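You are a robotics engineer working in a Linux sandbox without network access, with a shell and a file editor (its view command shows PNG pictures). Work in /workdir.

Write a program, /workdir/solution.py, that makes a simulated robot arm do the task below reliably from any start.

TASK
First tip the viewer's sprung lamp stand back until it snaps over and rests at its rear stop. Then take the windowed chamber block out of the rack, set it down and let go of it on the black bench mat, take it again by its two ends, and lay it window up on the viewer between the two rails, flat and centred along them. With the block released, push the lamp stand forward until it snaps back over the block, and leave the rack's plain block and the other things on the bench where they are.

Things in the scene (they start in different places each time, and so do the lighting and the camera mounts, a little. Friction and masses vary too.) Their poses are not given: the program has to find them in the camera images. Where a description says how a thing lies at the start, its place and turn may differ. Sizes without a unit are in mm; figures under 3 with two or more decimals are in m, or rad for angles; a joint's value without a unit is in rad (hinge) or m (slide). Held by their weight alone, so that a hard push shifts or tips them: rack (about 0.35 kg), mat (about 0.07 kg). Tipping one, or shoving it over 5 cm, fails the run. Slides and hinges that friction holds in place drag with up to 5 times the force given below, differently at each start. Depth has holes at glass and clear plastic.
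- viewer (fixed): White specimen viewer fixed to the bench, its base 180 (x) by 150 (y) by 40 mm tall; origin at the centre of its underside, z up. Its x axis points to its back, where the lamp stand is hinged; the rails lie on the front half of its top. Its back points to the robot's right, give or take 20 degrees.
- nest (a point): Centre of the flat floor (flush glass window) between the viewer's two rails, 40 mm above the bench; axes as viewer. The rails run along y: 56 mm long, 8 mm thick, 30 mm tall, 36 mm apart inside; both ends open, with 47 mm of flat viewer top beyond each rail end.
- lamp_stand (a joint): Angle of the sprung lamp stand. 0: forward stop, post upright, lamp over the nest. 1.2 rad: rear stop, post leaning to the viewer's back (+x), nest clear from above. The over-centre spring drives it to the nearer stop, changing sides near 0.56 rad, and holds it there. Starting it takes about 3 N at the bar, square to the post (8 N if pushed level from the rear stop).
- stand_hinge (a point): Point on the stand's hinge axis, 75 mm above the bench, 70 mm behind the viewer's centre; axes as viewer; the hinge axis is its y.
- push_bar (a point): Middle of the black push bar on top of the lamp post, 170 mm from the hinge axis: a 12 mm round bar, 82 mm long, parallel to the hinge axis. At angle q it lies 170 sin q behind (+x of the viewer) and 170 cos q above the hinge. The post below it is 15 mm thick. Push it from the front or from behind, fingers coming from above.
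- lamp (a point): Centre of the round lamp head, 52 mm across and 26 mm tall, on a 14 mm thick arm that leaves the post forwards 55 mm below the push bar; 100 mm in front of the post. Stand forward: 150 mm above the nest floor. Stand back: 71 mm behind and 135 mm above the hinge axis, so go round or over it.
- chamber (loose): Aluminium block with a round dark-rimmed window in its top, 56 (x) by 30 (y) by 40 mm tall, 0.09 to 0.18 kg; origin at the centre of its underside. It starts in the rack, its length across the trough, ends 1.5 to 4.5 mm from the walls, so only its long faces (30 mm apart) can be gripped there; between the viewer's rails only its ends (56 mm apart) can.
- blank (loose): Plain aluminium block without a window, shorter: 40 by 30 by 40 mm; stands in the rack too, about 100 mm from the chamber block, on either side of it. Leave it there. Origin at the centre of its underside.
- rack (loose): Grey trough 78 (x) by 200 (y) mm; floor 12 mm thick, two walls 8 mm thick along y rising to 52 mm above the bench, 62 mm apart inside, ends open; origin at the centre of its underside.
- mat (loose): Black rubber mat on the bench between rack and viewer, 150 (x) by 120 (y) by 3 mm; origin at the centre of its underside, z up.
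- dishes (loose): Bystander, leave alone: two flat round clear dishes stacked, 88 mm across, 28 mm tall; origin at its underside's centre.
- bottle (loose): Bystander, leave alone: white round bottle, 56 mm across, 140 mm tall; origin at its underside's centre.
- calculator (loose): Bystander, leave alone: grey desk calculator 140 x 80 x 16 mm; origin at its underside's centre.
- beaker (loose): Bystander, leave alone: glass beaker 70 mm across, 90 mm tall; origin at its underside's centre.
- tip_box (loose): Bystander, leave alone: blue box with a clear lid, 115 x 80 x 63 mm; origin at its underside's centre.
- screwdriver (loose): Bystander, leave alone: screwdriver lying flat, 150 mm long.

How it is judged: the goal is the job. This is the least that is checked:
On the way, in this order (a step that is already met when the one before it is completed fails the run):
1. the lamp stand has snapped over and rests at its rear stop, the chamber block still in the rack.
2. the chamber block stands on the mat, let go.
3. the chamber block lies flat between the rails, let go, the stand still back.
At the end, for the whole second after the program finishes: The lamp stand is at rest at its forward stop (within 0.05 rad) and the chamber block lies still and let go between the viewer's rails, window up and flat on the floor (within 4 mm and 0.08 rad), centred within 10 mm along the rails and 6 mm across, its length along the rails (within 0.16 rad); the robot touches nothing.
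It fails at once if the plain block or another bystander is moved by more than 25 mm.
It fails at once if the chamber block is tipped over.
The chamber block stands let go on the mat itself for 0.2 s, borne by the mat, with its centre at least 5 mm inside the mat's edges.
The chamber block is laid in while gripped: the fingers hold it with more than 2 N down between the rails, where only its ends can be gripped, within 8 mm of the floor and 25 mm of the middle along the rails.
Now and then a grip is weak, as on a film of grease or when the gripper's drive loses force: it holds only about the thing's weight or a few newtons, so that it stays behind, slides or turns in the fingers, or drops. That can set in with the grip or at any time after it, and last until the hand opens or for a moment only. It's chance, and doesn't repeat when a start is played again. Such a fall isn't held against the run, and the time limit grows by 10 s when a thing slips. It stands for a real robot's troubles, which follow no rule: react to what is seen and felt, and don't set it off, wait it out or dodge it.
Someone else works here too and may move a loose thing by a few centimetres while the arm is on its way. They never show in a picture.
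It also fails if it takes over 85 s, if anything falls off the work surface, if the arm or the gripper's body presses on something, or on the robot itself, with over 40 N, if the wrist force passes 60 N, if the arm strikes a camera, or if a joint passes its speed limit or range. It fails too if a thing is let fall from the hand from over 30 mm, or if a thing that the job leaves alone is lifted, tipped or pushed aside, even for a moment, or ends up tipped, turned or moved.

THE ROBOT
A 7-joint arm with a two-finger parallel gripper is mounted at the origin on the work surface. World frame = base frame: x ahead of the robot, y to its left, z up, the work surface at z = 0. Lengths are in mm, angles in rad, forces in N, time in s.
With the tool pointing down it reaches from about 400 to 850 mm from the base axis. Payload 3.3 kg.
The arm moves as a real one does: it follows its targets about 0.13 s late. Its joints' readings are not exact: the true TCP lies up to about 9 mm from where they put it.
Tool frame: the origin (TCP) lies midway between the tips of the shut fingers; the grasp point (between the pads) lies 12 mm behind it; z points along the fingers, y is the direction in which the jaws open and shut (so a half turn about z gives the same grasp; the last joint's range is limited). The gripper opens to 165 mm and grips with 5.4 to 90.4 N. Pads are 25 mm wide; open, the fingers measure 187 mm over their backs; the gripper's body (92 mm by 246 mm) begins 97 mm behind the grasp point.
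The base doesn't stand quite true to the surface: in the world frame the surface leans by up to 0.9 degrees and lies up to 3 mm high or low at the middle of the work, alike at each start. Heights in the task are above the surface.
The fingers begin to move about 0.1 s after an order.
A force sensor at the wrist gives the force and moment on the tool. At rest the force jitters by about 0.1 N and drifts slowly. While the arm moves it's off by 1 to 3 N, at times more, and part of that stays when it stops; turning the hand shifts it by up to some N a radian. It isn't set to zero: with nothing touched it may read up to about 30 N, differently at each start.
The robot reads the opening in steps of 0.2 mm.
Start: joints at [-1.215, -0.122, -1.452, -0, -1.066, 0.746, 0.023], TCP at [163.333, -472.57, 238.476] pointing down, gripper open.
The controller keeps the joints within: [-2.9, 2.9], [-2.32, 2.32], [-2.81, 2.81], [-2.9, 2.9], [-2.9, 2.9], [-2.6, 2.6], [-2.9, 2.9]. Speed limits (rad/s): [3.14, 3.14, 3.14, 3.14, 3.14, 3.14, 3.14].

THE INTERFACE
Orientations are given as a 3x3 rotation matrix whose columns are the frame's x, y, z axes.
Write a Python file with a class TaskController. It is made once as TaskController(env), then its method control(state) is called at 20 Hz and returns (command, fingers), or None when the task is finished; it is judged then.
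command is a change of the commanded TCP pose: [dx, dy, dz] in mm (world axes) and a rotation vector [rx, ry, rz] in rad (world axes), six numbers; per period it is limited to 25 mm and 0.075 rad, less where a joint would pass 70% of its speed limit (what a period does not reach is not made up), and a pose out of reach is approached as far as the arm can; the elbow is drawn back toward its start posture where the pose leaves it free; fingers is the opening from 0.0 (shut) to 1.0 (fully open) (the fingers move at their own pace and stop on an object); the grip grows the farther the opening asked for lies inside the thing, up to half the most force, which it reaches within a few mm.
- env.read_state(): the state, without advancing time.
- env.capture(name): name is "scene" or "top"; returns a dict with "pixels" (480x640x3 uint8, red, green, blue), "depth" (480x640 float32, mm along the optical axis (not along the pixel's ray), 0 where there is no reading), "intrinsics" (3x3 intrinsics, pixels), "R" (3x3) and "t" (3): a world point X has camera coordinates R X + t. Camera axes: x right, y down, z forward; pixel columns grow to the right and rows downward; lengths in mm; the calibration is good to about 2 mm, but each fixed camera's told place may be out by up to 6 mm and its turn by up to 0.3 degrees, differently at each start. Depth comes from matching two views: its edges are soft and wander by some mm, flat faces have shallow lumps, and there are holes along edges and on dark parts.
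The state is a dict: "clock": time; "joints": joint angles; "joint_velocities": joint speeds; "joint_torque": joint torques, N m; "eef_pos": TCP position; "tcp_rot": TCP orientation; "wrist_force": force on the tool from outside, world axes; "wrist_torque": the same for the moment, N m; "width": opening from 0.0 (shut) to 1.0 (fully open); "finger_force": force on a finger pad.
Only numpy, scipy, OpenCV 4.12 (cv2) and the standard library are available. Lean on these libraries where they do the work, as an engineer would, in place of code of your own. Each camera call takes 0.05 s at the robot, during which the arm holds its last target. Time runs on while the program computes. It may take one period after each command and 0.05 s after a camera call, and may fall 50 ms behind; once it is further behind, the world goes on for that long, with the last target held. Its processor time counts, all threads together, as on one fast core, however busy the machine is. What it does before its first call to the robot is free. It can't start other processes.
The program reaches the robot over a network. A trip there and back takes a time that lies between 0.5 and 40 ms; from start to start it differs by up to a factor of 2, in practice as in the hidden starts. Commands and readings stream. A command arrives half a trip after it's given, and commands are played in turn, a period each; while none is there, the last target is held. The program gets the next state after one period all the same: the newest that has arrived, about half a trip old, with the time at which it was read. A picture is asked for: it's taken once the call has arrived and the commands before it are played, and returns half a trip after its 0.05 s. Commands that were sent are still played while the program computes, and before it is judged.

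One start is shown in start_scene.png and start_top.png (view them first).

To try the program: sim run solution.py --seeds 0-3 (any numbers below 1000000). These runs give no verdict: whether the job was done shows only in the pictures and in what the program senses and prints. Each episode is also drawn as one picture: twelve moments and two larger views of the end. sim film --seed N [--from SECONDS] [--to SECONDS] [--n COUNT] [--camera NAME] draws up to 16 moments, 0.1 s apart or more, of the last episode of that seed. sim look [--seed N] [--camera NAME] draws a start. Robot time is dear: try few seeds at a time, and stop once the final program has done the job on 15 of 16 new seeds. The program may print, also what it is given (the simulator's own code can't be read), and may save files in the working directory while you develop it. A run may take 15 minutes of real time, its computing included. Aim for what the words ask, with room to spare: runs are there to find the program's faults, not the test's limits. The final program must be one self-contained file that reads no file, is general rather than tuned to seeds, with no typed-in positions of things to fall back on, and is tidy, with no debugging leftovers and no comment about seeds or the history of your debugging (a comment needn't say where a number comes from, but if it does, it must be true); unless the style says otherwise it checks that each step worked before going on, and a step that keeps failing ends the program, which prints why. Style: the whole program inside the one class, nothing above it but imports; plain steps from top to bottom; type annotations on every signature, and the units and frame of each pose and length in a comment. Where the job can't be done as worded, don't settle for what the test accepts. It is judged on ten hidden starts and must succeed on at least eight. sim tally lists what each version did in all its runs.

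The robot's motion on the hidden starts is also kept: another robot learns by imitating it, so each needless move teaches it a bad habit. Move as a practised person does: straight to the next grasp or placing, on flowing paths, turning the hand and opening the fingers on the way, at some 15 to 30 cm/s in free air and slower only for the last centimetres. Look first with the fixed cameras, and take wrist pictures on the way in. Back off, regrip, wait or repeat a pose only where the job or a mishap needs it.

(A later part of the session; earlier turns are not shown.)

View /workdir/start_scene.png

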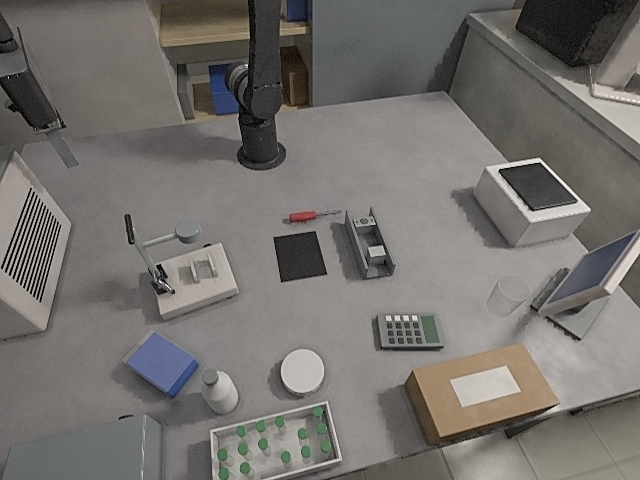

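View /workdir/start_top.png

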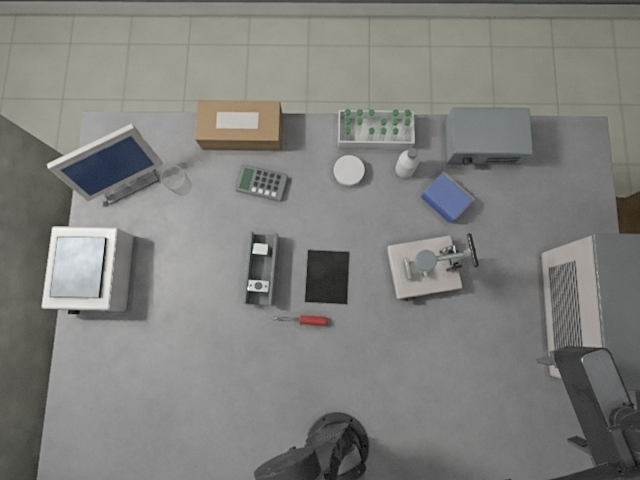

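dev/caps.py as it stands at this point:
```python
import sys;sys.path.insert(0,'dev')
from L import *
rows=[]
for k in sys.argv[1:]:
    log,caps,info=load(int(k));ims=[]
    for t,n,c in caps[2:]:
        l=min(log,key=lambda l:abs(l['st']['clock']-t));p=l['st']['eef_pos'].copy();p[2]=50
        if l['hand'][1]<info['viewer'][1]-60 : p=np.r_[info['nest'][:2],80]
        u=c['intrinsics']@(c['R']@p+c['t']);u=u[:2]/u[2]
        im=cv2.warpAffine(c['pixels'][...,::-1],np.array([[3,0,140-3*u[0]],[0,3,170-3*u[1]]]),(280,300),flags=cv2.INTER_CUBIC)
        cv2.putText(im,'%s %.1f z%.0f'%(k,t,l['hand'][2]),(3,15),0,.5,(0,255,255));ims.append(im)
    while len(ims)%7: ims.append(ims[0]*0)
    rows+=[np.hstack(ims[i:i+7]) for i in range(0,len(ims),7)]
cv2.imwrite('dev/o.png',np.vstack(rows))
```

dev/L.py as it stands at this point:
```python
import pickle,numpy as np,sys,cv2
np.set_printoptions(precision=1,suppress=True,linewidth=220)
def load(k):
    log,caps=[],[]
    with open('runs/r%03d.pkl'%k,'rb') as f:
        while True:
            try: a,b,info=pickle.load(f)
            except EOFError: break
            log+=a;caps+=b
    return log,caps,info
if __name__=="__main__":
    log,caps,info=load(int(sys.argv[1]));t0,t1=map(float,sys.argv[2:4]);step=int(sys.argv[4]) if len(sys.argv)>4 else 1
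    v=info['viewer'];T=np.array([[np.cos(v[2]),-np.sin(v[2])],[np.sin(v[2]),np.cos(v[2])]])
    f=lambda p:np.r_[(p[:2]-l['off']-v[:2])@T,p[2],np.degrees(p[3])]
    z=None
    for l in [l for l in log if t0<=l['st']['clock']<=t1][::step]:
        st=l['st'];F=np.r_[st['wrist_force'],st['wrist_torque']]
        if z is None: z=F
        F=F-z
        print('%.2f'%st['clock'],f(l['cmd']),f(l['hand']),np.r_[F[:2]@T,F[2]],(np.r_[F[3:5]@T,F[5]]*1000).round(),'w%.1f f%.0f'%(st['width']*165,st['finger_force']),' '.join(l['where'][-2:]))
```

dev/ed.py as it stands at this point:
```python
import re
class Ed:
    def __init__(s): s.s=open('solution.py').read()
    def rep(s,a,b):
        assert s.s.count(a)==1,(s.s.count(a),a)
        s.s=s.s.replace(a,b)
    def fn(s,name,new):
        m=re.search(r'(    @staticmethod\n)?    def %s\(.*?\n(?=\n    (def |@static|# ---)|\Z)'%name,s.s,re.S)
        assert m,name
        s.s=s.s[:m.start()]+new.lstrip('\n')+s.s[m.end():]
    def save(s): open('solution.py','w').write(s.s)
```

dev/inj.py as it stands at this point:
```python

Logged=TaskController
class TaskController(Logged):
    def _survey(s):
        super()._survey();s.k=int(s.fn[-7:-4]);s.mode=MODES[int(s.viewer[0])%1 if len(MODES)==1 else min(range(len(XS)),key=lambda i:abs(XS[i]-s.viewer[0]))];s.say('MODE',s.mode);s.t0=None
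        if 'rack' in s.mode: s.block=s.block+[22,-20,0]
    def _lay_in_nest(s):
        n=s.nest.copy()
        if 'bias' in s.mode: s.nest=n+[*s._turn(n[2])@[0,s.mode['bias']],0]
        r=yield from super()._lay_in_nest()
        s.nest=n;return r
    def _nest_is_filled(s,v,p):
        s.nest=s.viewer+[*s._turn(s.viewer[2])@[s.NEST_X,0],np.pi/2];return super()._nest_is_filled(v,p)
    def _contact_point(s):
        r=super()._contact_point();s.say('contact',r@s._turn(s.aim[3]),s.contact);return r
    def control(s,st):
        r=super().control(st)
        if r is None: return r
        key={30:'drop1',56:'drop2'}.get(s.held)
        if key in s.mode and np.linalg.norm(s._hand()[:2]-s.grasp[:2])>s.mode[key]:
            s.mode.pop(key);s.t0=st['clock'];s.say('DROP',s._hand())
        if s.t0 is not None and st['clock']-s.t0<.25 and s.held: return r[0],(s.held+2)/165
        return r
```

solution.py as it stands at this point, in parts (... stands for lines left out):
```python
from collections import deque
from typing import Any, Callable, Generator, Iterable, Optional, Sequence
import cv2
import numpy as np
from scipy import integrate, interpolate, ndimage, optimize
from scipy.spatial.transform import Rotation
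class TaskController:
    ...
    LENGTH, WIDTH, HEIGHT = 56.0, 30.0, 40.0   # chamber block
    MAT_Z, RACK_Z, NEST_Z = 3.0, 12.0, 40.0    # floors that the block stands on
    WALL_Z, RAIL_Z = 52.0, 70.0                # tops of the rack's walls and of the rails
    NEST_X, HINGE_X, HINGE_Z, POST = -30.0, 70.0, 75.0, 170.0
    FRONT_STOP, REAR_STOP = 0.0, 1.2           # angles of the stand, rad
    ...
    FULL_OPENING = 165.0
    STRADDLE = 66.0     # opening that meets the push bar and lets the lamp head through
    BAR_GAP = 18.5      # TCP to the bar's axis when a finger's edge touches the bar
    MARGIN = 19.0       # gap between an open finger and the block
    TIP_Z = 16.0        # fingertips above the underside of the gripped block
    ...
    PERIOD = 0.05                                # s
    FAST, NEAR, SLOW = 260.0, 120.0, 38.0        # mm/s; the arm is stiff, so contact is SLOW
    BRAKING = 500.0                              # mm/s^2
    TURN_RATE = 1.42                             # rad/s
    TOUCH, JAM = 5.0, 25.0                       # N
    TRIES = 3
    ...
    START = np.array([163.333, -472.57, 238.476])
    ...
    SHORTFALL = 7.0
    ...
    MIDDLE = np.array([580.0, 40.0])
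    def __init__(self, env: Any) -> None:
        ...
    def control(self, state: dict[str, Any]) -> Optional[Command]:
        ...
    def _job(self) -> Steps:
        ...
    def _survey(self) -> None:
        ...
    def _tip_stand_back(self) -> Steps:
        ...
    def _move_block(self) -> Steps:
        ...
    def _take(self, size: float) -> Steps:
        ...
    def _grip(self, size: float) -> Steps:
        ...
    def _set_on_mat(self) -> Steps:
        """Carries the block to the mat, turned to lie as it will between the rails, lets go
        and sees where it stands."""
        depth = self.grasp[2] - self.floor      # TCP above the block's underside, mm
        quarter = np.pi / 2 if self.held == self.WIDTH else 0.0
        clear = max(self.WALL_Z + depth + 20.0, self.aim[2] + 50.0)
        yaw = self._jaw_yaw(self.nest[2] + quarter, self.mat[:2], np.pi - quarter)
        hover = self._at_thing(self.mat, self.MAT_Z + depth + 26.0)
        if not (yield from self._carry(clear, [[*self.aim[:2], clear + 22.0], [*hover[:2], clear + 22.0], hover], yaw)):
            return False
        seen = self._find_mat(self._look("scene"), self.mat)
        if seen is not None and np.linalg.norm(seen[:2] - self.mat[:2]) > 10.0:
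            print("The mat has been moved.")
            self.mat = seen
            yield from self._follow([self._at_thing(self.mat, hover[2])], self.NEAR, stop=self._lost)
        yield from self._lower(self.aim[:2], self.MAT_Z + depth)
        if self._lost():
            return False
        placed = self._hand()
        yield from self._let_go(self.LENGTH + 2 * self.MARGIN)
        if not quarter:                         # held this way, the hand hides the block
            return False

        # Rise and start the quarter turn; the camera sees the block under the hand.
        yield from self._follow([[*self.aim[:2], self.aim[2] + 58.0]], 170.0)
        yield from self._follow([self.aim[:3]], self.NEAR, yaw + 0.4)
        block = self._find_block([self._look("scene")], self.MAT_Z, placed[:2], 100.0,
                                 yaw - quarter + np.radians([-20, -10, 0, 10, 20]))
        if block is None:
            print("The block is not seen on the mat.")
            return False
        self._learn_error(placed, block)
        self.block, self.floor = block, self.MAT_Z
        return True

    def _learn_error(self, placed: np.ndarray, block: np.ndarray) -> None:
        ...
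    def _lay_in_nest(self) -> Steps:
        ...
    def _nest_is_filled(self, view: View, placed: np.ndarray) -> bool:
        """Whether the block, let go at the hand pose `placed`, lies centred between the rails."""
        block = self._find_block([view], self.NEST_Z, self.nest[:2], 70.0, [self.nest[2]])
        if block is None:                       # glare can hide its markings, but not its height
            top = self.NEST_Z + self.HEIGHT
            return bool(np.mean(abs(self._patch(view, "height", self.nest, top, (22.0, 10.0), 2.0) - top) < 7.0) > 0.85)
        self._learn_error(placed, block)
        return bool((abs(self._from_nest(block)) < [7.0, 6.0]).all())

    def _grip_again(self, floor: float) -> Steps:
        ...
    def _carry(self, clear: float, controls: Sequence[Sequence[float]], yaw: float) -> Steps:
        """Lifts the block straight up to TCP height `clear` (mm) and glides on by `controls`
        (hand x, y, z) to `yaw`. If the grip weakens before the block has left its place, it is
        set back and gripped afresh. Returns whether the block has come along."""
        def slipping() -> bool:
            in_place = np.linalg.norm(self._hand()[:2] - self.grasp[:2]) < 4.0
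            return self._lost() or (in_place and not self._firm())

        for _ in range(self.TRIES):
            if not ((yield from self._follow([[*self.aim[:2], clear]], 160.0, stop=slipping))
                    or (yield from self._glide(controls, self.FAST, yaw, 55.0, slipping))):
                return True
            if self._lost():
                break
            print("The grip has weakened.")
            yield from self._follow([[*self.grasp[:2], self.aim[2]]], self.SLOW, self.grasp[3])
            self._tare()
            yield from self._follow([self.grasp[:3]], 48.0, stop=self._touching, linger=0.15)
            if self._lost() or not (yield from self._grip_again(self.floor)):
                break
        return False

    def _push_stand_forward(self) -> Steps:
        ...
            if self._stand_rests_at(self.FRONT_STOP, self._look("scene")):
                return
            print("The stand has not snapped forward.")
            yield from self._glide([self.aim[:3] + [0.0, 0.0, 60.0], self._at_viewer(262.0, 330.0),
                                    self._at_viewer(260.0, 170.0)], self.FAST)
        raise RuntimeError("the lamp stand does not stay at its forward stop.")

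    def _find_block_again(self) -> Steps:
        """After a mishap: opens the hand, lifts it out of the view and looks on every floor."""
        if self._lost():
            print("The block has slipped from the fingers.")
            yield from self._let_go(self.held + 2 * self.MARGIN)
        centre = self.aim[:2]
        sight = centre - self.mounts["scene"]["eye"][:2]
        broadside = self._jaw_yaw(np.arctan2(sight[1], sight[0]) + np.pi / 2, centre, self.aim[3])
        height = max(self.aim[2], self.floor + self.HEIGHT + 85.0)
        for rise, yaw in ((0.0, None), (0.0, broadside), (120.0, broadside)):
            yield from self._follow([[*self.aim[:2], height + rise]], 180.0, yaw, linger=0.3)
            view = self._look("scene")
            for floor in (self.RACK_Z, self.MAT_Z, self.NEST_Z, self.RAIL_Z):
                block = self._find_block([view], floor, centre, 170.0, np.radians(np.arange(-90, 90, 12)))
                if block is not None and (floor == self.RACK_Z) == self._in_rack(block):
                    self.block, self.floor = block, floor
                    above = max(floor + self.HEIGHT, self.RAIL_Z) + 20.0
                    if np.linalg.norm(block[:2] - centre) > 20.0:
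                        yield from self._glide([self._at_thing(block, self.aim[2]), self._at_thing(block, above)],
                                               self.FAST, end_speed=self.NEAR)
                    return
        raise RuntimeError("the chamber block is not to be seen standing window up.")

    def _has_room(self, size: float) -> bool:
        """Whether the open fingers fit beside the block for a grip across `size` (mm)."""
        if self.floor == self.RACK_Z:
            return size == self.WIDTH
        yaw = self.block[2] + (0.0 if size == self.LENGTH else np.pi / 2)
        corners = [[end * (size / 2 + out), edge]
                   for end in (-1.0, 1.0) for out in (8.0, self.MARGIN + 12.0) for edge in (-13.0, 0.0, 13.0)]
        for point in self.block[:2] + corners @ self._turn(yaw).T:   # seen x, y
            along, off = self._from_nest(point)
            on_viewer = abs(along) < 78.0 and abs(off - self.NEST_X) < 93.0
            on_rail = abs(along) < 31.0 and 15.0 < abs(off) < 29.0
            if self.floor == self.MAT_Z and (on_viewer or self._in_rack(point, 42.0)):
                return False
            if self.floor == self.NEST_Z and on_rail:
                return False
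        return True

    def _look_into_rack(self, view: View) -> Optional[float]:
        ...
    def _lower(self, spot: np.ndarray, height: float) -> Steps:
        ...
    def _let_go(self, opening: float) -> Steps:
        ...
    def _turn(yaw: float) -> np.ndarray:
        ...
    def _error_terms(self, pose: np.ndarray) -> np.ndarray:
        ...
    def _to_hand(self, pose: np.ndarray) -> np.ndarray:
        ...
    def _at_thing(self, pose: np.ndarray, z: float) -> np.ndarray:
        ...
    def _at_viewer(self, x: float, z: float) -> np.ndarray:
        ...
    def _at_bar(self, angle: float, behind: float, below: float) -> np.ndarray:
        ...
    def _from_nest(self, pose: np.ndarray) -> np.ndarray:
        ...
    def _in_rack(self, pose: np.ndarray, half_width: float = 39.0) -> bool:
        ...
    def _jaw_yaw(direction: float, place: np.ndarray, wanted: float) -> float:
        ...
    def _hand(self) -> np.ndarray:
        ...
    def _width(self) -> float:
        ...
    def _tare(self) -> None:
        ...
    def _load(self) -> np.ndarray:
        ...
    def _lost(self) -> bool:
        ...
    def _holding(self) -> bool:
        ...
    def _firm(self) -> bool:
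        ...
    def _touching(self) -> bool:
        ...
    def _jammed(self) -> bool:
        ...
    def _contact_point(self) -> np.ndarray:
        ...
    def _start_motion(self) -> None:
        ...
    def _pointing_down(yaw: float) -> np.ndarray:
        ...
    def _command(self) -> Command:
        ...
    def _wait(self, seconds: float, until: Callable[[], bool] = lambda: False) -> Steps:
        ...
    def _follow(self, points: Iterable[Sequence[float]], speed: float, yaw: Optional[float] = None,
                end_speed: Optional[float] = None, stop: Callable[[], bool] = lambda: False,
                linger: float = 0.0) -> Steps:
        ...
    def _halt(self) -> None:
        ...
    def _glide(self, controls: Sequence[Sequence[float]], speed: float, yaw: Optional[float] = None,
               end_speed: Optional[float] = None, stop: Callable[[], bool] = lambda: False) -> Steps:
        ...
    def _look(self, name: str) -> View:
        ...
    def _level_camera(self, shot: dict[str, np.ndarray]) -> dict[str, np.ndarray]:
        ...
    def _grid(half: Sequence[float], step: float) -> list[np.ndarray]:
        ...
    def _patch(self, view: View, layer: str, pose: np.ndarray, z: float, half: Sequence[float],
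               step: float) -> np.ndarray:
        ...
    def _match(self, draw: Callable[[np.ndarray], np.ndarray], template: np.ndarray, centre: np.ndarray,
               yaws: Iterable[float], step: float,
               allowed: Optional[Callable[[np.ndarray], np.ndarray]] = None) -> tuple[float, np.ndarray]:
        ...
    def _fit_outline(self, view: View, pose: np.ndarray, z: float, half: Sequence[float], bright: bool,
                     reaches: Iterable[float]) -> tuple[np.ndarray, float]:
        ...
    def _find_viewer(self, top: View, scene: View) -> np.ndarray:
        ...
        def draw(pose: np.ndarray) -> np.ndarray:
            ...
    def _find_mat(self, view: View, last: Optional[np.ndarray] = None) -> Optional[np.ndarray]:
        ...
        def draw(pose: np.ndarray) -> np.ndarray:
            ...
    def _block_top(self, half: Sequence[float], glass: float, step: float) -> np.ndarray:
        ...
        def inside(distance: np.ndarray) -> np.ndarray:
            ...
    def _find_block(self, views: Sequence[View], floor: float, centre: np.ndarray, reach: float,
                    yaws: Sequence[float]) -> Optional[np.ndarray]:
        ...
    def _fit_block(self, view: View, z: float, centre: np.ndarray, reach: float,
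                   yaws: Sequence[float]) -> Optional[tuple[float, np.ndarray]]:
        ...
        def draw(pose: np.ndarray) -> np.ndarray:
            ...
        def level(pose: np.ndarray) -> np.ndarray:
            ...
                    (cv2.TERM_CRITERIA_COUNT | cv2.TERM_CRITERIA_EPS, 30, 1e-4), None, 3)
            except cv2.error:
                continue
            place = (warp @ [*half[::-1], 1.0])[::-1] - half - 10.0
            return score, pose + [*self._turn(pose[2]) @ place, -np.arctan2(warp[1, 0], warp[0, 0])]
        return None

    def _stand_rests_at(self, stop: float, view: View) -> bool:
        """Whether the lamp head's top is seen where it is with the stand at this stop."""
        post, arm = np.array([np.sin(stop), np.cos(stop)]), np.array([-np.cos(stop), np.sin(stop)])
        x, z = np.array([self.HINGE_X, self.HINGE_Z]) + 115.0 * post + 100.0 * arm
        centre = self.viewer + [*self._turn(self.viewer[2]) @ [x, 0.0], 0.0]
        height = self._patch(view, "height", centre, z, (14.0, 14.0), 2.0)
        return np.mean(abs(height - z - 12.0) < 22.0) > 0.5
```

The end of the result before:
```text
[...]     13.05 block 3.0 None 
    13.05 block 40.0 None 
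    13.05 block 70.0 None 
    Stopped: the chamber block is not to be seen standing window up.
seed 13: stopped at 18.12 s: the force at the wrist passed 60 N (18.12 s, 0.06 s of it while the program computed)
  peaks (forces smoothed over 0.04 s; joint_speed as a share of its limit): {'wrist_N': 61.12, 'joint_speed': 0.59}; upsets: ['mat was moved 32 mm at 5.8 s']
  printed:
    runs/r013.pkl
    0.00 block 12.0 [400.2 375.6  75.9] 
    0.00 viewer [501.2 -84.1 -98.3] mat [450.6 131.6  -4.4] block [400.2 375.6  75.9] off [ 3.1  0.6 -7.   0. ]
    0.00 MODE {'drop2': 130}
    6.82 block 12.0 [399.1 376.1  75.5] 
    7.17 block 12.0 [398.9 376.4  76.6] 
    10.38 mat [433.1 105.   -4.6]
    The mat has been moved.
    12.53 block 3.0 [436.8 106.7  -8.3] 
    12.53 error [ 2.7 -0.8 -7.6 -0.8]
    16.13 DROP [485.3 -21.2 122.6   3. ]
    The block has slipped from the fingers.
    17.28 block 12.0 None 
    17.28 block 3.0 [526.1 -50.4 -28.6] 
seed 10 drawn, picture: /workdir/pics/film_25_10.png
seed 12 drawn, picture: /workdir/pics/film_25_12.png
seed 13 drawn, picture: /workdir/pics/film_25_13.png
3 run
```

```bash
cd /workdir; python3 dev/caps.py 14 13; sim film --seed 12 --from 9.8 --to 11.0 --n 6; python3 dev/L.py 13 16 18.2 2| cut -c1-150
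```

View /workdir/dev/o.png

View /workdir/pics/film_25_13.png

```text
picture: /workdir/pics/part_1_12.png
16.03 [-50.8 -12.7 117.9 171.7] [-82.2 -31.7 124.2 171.6] [0. 0. 0.] [0. 0. 0.] w55.9 f45 _glide:571 _follow:558
16.13 [-39.   -5.5 111.4 171.7] [-61.6 -20.  122.6 171.4] [ 1.4  0.3 -0.9] [24. -8.  4.] w55.9 f45 _glide:571 _follow:558
16.23 [-32.7  -1.6 104.1 171.7] [-46.4 -11.1 118.  171.2] [ 1.  -0.1 -1.4] [41. 33.  5.] w55.9 f45 _lower:405 _follow:558
16.33 [-30.4  -0.2  98.  171.7] [-36.2  -5.1 111.2 171.3] [ 1.2  0.1 -1.2] [ 39. -83.   1.] w57.7 f0 _lower:405 _follow:558
16.43 [-30.1   0.   93.4 171.7] [-31.6  -0.3 105.4 171.4] [ 0.9 -0.1 -0. ] [ 38. -40.   6.] w58.0 f0 _lower:405 _follow:558
16.53 [-30.1   0.   89.6 171.7] [-30.4   2.   99.3 171.5] [ 0.4 -0.4 -0.6] [44.  1.  7.] w52.3 f0 _lower:405 _follow:558
16.63 [-30.6   1.3  96.6 171.7] [-31.5  -0.4  94.9 171.5] [-1.2 -4.2  9.9] [-1115.   423.   -88.] w45.0 f5 _let_go:410 _wait:533
16.73 [-30.6   1.3  96.6 171.7] [-33.    0.3  94.6 171.7] [-0.3 -0.   0.2] [ 49. 182. -21.] w50.2 f1 _let_go:410 _wait:533
16.83 [-30.6   1.3 100.6 171.7] [-32.9   2.   95.1 171.7] [ 0.1 -0.  -0.9] [48. 22. -1.] w73.1 f0 _find_block_again:358 _follow:558
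16.93 [-30.6   1.3 109.7 171.7] [-32.1  -0.1  96.7 171.7] [ 0.6 -0.8 -0.8] [-101.   13.   -8.] w90.9 f0 _find_block_again:358 _follow:558
17.03 [-30.6   1.3 120.2 171.7] [-31.5   0.2 101.6 171.6] [-0.  -0.2 -2.1] [-2.  1.  1.] w93.7 f0 _find_block_again:358 _follow:558
17.13 [-30.6   1.3 126.7 171.7] [-31.    0.7 111.1 171.6] [ 0.5 -0.7 -0.8] [-7. 15. -4.] w94.0 f0 _find_block_again:358 _follow:558
17.23 [-30.6   1.3 128.  171.7] [-30.7   1.6 120.9 171.6] [ 0.3 -0.6  0.5] [-5.  0. -8.] w94.0 f0 _find_block_again:358 _follow:558
17.38 [-32.    5.2 125.7 171.7] [-30.6   1.7 127.3 171.5] [ 0.3 -0.6 -0.1] [-27.   0.  -3.] w94.0 f0 _glide:571 _follow:558
```

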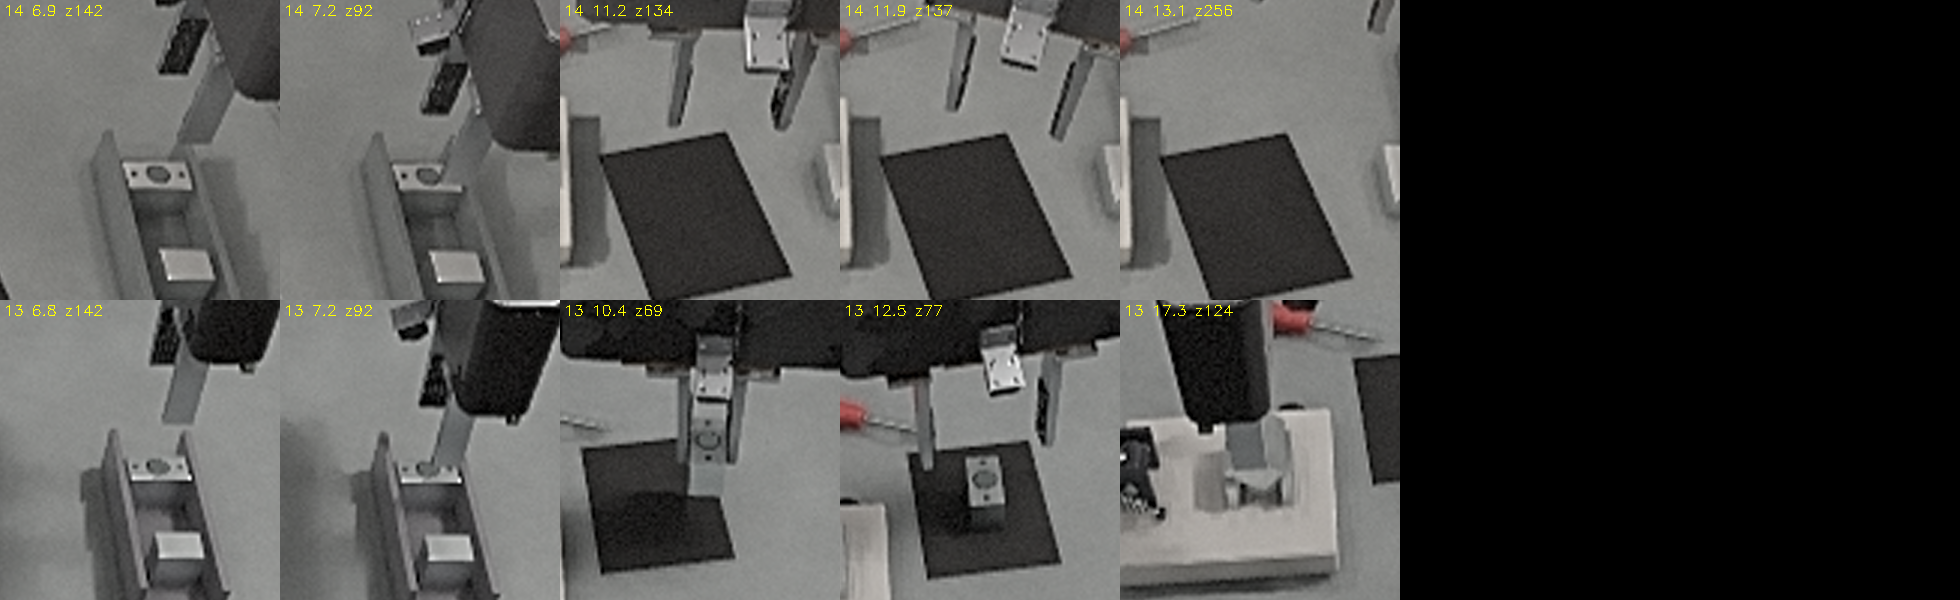

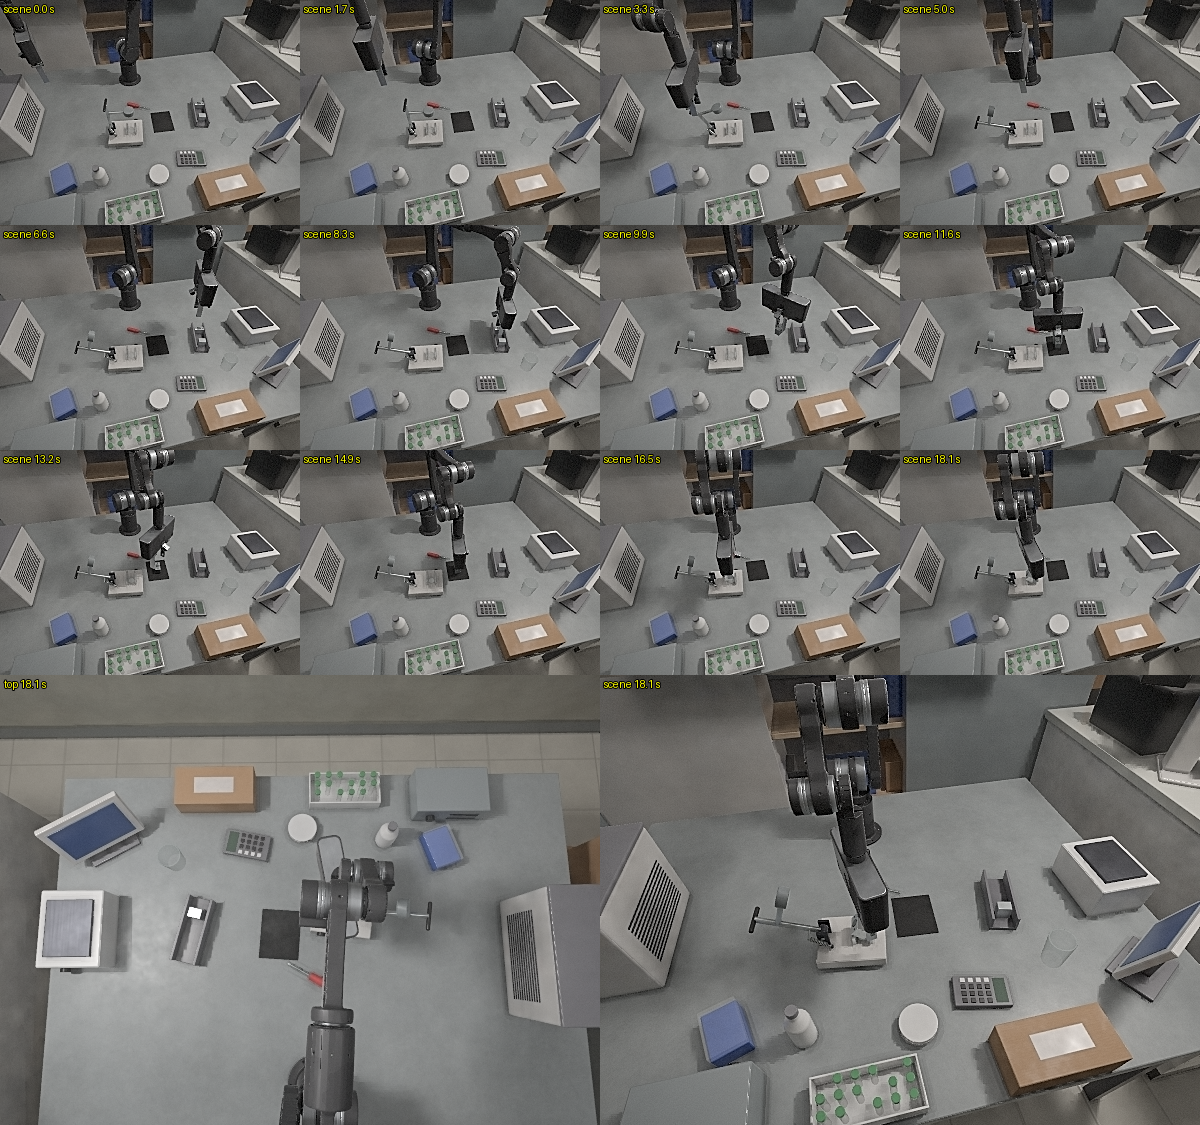

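View /workdir/pics/part_1_12.png

```bash
cd /workdir; python3 - <<'E'
import sys;sys.path[:0]=['dev','.']
from L import *
log,caps,info=load(14)
c=caps[-1][2];cv2.imwrite('dev/o.png',cv2.resize(c['pixels'][140:320,300:540,::-1],None,fx=4,fy=4,interpolation=cv2.INTER_CUBIC))
E
```

View /workdir/dev/o.png

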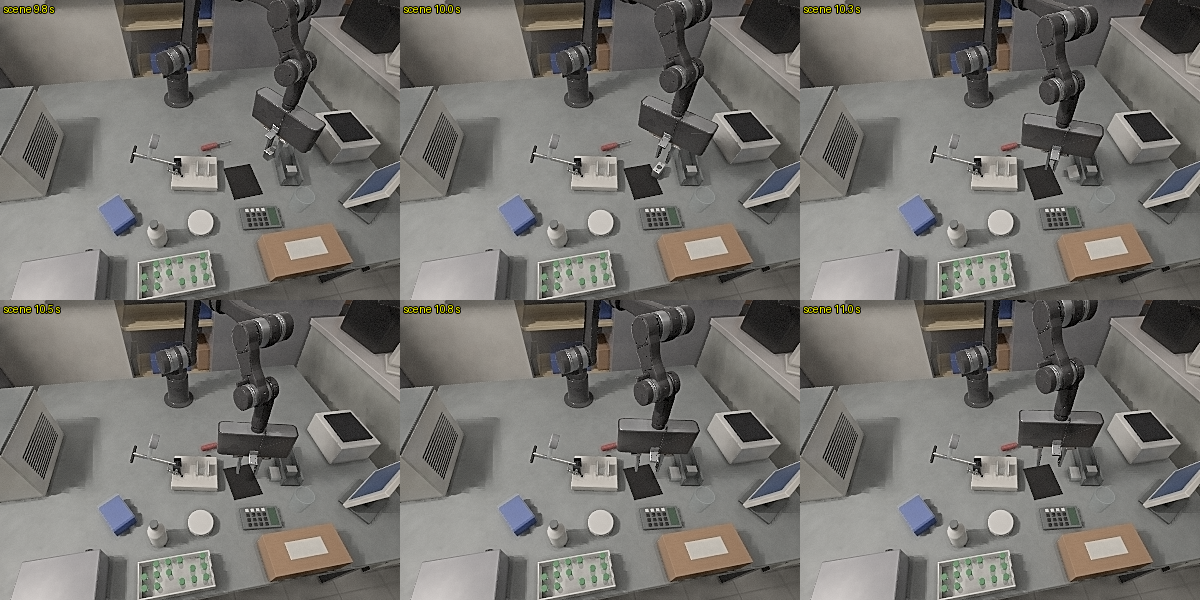

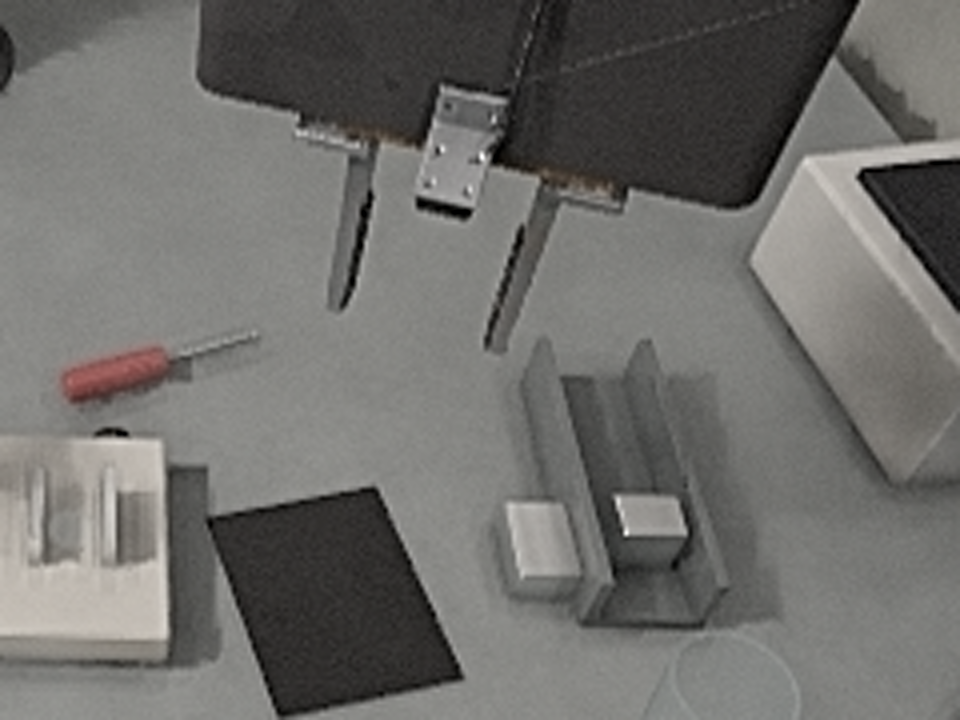

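```bash
cd /workdir; python3 - <<'E'
import sys;sys.path.insert(0,'dev')
from ed import Ed
e=Ed()
e.fn('_find_block_again','''
    def _find_block_again(self) -> Steps:
        """After a mishap: opens the hand, lifts it out of the view and looks on every floor."""
        if self._lost():
            print("The block has slipped from the fingers.")
            yield from self._let_go(self.held + 2 * self.MARGIN)
        centre = self.aim[:2]                   # hand x, y
        sight = centre - self.mounts["scene"]["eye"][:2]
        broadside = self._jaw_yaw(np.arctan2(sight[1], sight[0]) + np.pi / 2, centre, self.aim[3])
        for height, yaw in ((150.0, None), (150.0, broadside), (260.0, broadside)):
            yield from self._follow([[*centre, height]], 180.0, yaw, linger=0.3)
            view = self._look("scene")
            for floor in (self.RACK_Z, self.MAT_Z, self.NEST_Z, self.RAIL_Z):
                block = self._find_block([view], floor, centre, 170.0, np.radians(np.arange(-90, 90, 12)))
                if block is not None and floor in self._floors_at(block) and self._is_level(view, block, floor):
                    self.block, self.floor = block, floor
                    above = self._at_thing(block, max(floor + self.HEIGHT, self.RAIL_Z) + 20.0)
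                    yield from self._glide([[*above[:2], height], above], self.FAST, end_speed=self.NEAR)
                    return
        raise RuntimeError("the chamber block is not to be seen standing window up.")
''')
e.fn('_has_room','''
    def _has_room(self, size: float) -> bool:
        """Whether the open fingers fit beside the block for a grip across `size` (mm)."""
        if self.floor == self.RACK_Z:
            return size == self.WIDTH
        yaw = self.block[2] + (0.0 if size == self.LENGTH else np.pi / 2)
        tips = [[end * (size / 2 + gap), edge] for end in (-1.0, 1.0)
                for gap in (8.0, self.MARGIN + 12.0) for edge in (-12.0, 0.0, 12.0)]   # block's centre, mm
        return all(max(self._floors_at(place)) <= self.floor for place in self.block[:2] + tips @ self._turn(yaw).T)
''')
e.fn('_in_rack','''
    def _floors_at(self, pose: np.ndarray) -> tuple[float, ...]:
        """Heights (mm) at which a block could stand at a seen place; the bench counts as the mat."""
        along, forward = self._from_nest(pose)
        if abs(along) < 75.0 and abs(forward - self.NEST_X) < 90.0:
            return (self.NEST_Z, self.RAIL_Z) if abs(along) < 30.0 and abs(forward) < 28.0 else (self.NEST_Z,)
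        across, along = (pose[:2] - self.slot[:2]) @ self._turn(self.slot[2])
        return (self.RACK_Z,) if abs(across) < 40.0 and abs(along) < 150.0 else (self.MAT_Z,)
''')
e.rep('''            top = self.NEST_Z + self.HEIGHT
            return bool(np.mean(abs(self._patch(view, "height", self.nest, top, (22.0, 10.0), 2.0) - top) < 7.0) > 0.85)
''','''            return self._is_level(view, self.nest, self.NEST_Z)
''')
e.rep('''    def _stand_rests_at(''','''    def _is_level(self, view: View, pose: np.ndarray, floor: float) -> bool:
        """Whether depth shows the top of a block standing at this seen pose on `floor` (mm)."""
        top = floor + self.HEIGHT
        return bool(np.mean(abs(self._patch(view, "height", pose, top, (22.0, 8.0), 2.0) - top) < 7.0) > 0.8)

    def _stand_rests_at(''')
e.rep("[*hover[:2], clear + 22.0], hover]","[*hover[:2], clear - 15.0], hover]")
e.rep('''            in_place = np.linalg.norm(self._hand()[:2] - self.grasp[:2]) < 4.0
''','''            in_place = np.linalg.norm(self._hand()[:2] - self.grasp[:2]) < leeway
''')
e.rep('''        def slipping() -> bool:''','''        leeway = 25.0 if self.floor == self.MAT_Z else 4.0   # mm; walls leave little

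        def slipping() -> bool:''')
e.rep('''            yield from self._follow([[*self.grasp[:2], self.aim[2]]], self.SLOW, self.grasp[3])
''','''            low = min(self.aim[2], self.grasp[2] + 26.0)
            yield from self._follow([[*self.grasp[:2], self.aim[2]], [*self.grasp[:2], low]], self.NEAR,
                                    self.grasp[3], 50.0, self._lost)
''')
e.save()
E
python3 - <<'E'
s=open('/workdir/dev/inj.py').read()
s=s.replace("        if s.t0 is not None and","""        if s.held and s.mode.get('low')==s.held and any('_lower' in w for w in (s.log[-1]['where'] if s.log else [])) and s._hand()[2]<(36 if s.held==30 else 78):
            s.mode.pop('low');s.t0=st['clock'];s.say('DROP',s._hand())
        if s.t0 is not None and""")
s=s.replace("        r=super().control(st)\n","""        if s.held and getattr(s,'mode',{}).get('weak')==s.held and s._hand()[2]>s.grasp[2]+s.mode['at']: s.mode['on']=1
        if getattr(s,'mode',{}).get('on'):
            if s.held: st=dict(st,finger_force=8.)
            else: s.mode.pop('on');s.mode.pop('weak')
        r=super().control(st)
""").replace("<.25 and","<.15 and")
open('/workdir/dev/inj.py','w').write(s)
E
cat > dev/m.py <<'E'

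XS=[476.9,525.3,501.2]
MODES=[{'low':30,'bias':-5.0},{'low':56,'weak':30,'at':35},{'weak':56,'at':55}]
E
python3 dev/mk.py dev/m.py dev/inj.py; sim run dev/run.py --seeds 10,12,13
```

```text
seed 10: ran (22.87 s, 0.06 s of it while the program computed)
  peaks (forces smoothed over 0.04 s; joint_speed as a share of its limit): {'wrist_N': 23.19, 'joint_speed': 0.61}
  printed:
    runs/r018.pkl
    0.00 block 12.0 [395.7 231.8  99.3] 
    0.00 viewer [ 476.9 -209.4 -102.3] mat [464.1  40.1  -4.8] block [395.7 231.8  99.3] off [-2.4 -2.2 -7.   0. ]
    0.00 MODE {'low': 30, 'bias': -5.0}
    6.32 block 12.0 [394.5 232.1  99.9] 
    6.67 block 12.0 None 
    9.52 mat [464.   40.2  -4.7]
    10.12 DROP [455.2  37.   35.1   1.4]
    11.28 block 3.0 [469.8  41.1 -12.9] 
    11.28 error [-3.9 -3.3 -8.7 -0.6]
    18.82 block 40.0 [ 478.8 -183.8  -13.5] ('nest err', array([-3.5, -4.6]))
    18.82 error [-1.8 -6.1 -8.7  1.2]
    Done.
seed 12: ran (26.33 s, 0.06 s of it while the program computed)
  peaks (forces smoothed over 0.04 s; joint_speed as a share of its limit): {'wrist_N': 19.26, 'joint_speed': 0.55}
  printed:
    runs/r016.pkl
    0.00 block 12.0 [489.8 412.9  79.1] 
    0.00 viewer [ 525.3   13.2 -101.2] mat [580.4 202.3   2.8] block [489.8 412.9  79.1] off [-0.7  0.8 -7.   0. ]
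    0.00 MODE {'low': 56, 'weak': 30, 'at': 35}
    6.87 block 12.0 [488.6 413.8  79.5] 
    7.22 block 12.0 None 
    The grip has weakened.
    12.47 mat [580.4 202.3   2.8]
    14.32 block 3.0 [583.2 203.5 -11.9] 
    14.32 error [-1.  -0.1 -7.5 -0.6]
    18.82 DROP [522.8  41.7  77.5   2.9]
    The block has shifted in the fingers.
    22.27 block 40.0 [529.4  42.2 -11.9] ('nest err', array([-1.5, -0.7]))
    22.27 error [-1.  -0.1 -7.5 -0.6]
    Done.
seed 13: ran (26.43 s, 0.05 s of it while the program computed)
  peaks (forces smoothed over 0.04 s; joint_speed as a share of its limit): {'wrist_N': 17.07, 'joint_speed': 0.59}; upsets: ['mat was moved 32 mm at 5.8 s']
  printed:
    runs/r017.pkl
    0.00 block 12.0 [400.2 375.6  75.9] 
    0.00 viewer [501.2 -84.1 -98.3] mat [450.6 131.6  -4.4] block [400.2 375.6  75.9] off [ 3.1  0.6 -7.   0. ]
    0.00 MODE {'weak': 56, 'at': 55}
    6.81 block 12.0 [399.1 376.1  75.6] 
    7.16 block 12.0 [399.  376.4  76.4] 
    10.37 mat [433.2 105.   -4.6]
    The mat has been moved.
    12.52 block 3.0 [436.7 107.2  -8.1] 
    12.52 error [ 2.7 -0.8 -7.5 -0.9]
    The grip has weakened.
    22.38 block 40.0 [503.6 -55.   -9.5] ('nest err', array([-1.8, -0.9]))
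    22.38 error [ 5.1 -2.2 -8.6  0.5]
    Done.
seed 10 drawn, picture: /workdir/pics/film_28_10.png
seed 12 drawn, picture: /workdir/pics/film_28_12.png
seed 13 drawn, picture: /workdir/pics/film_28_13.png
3 run
```

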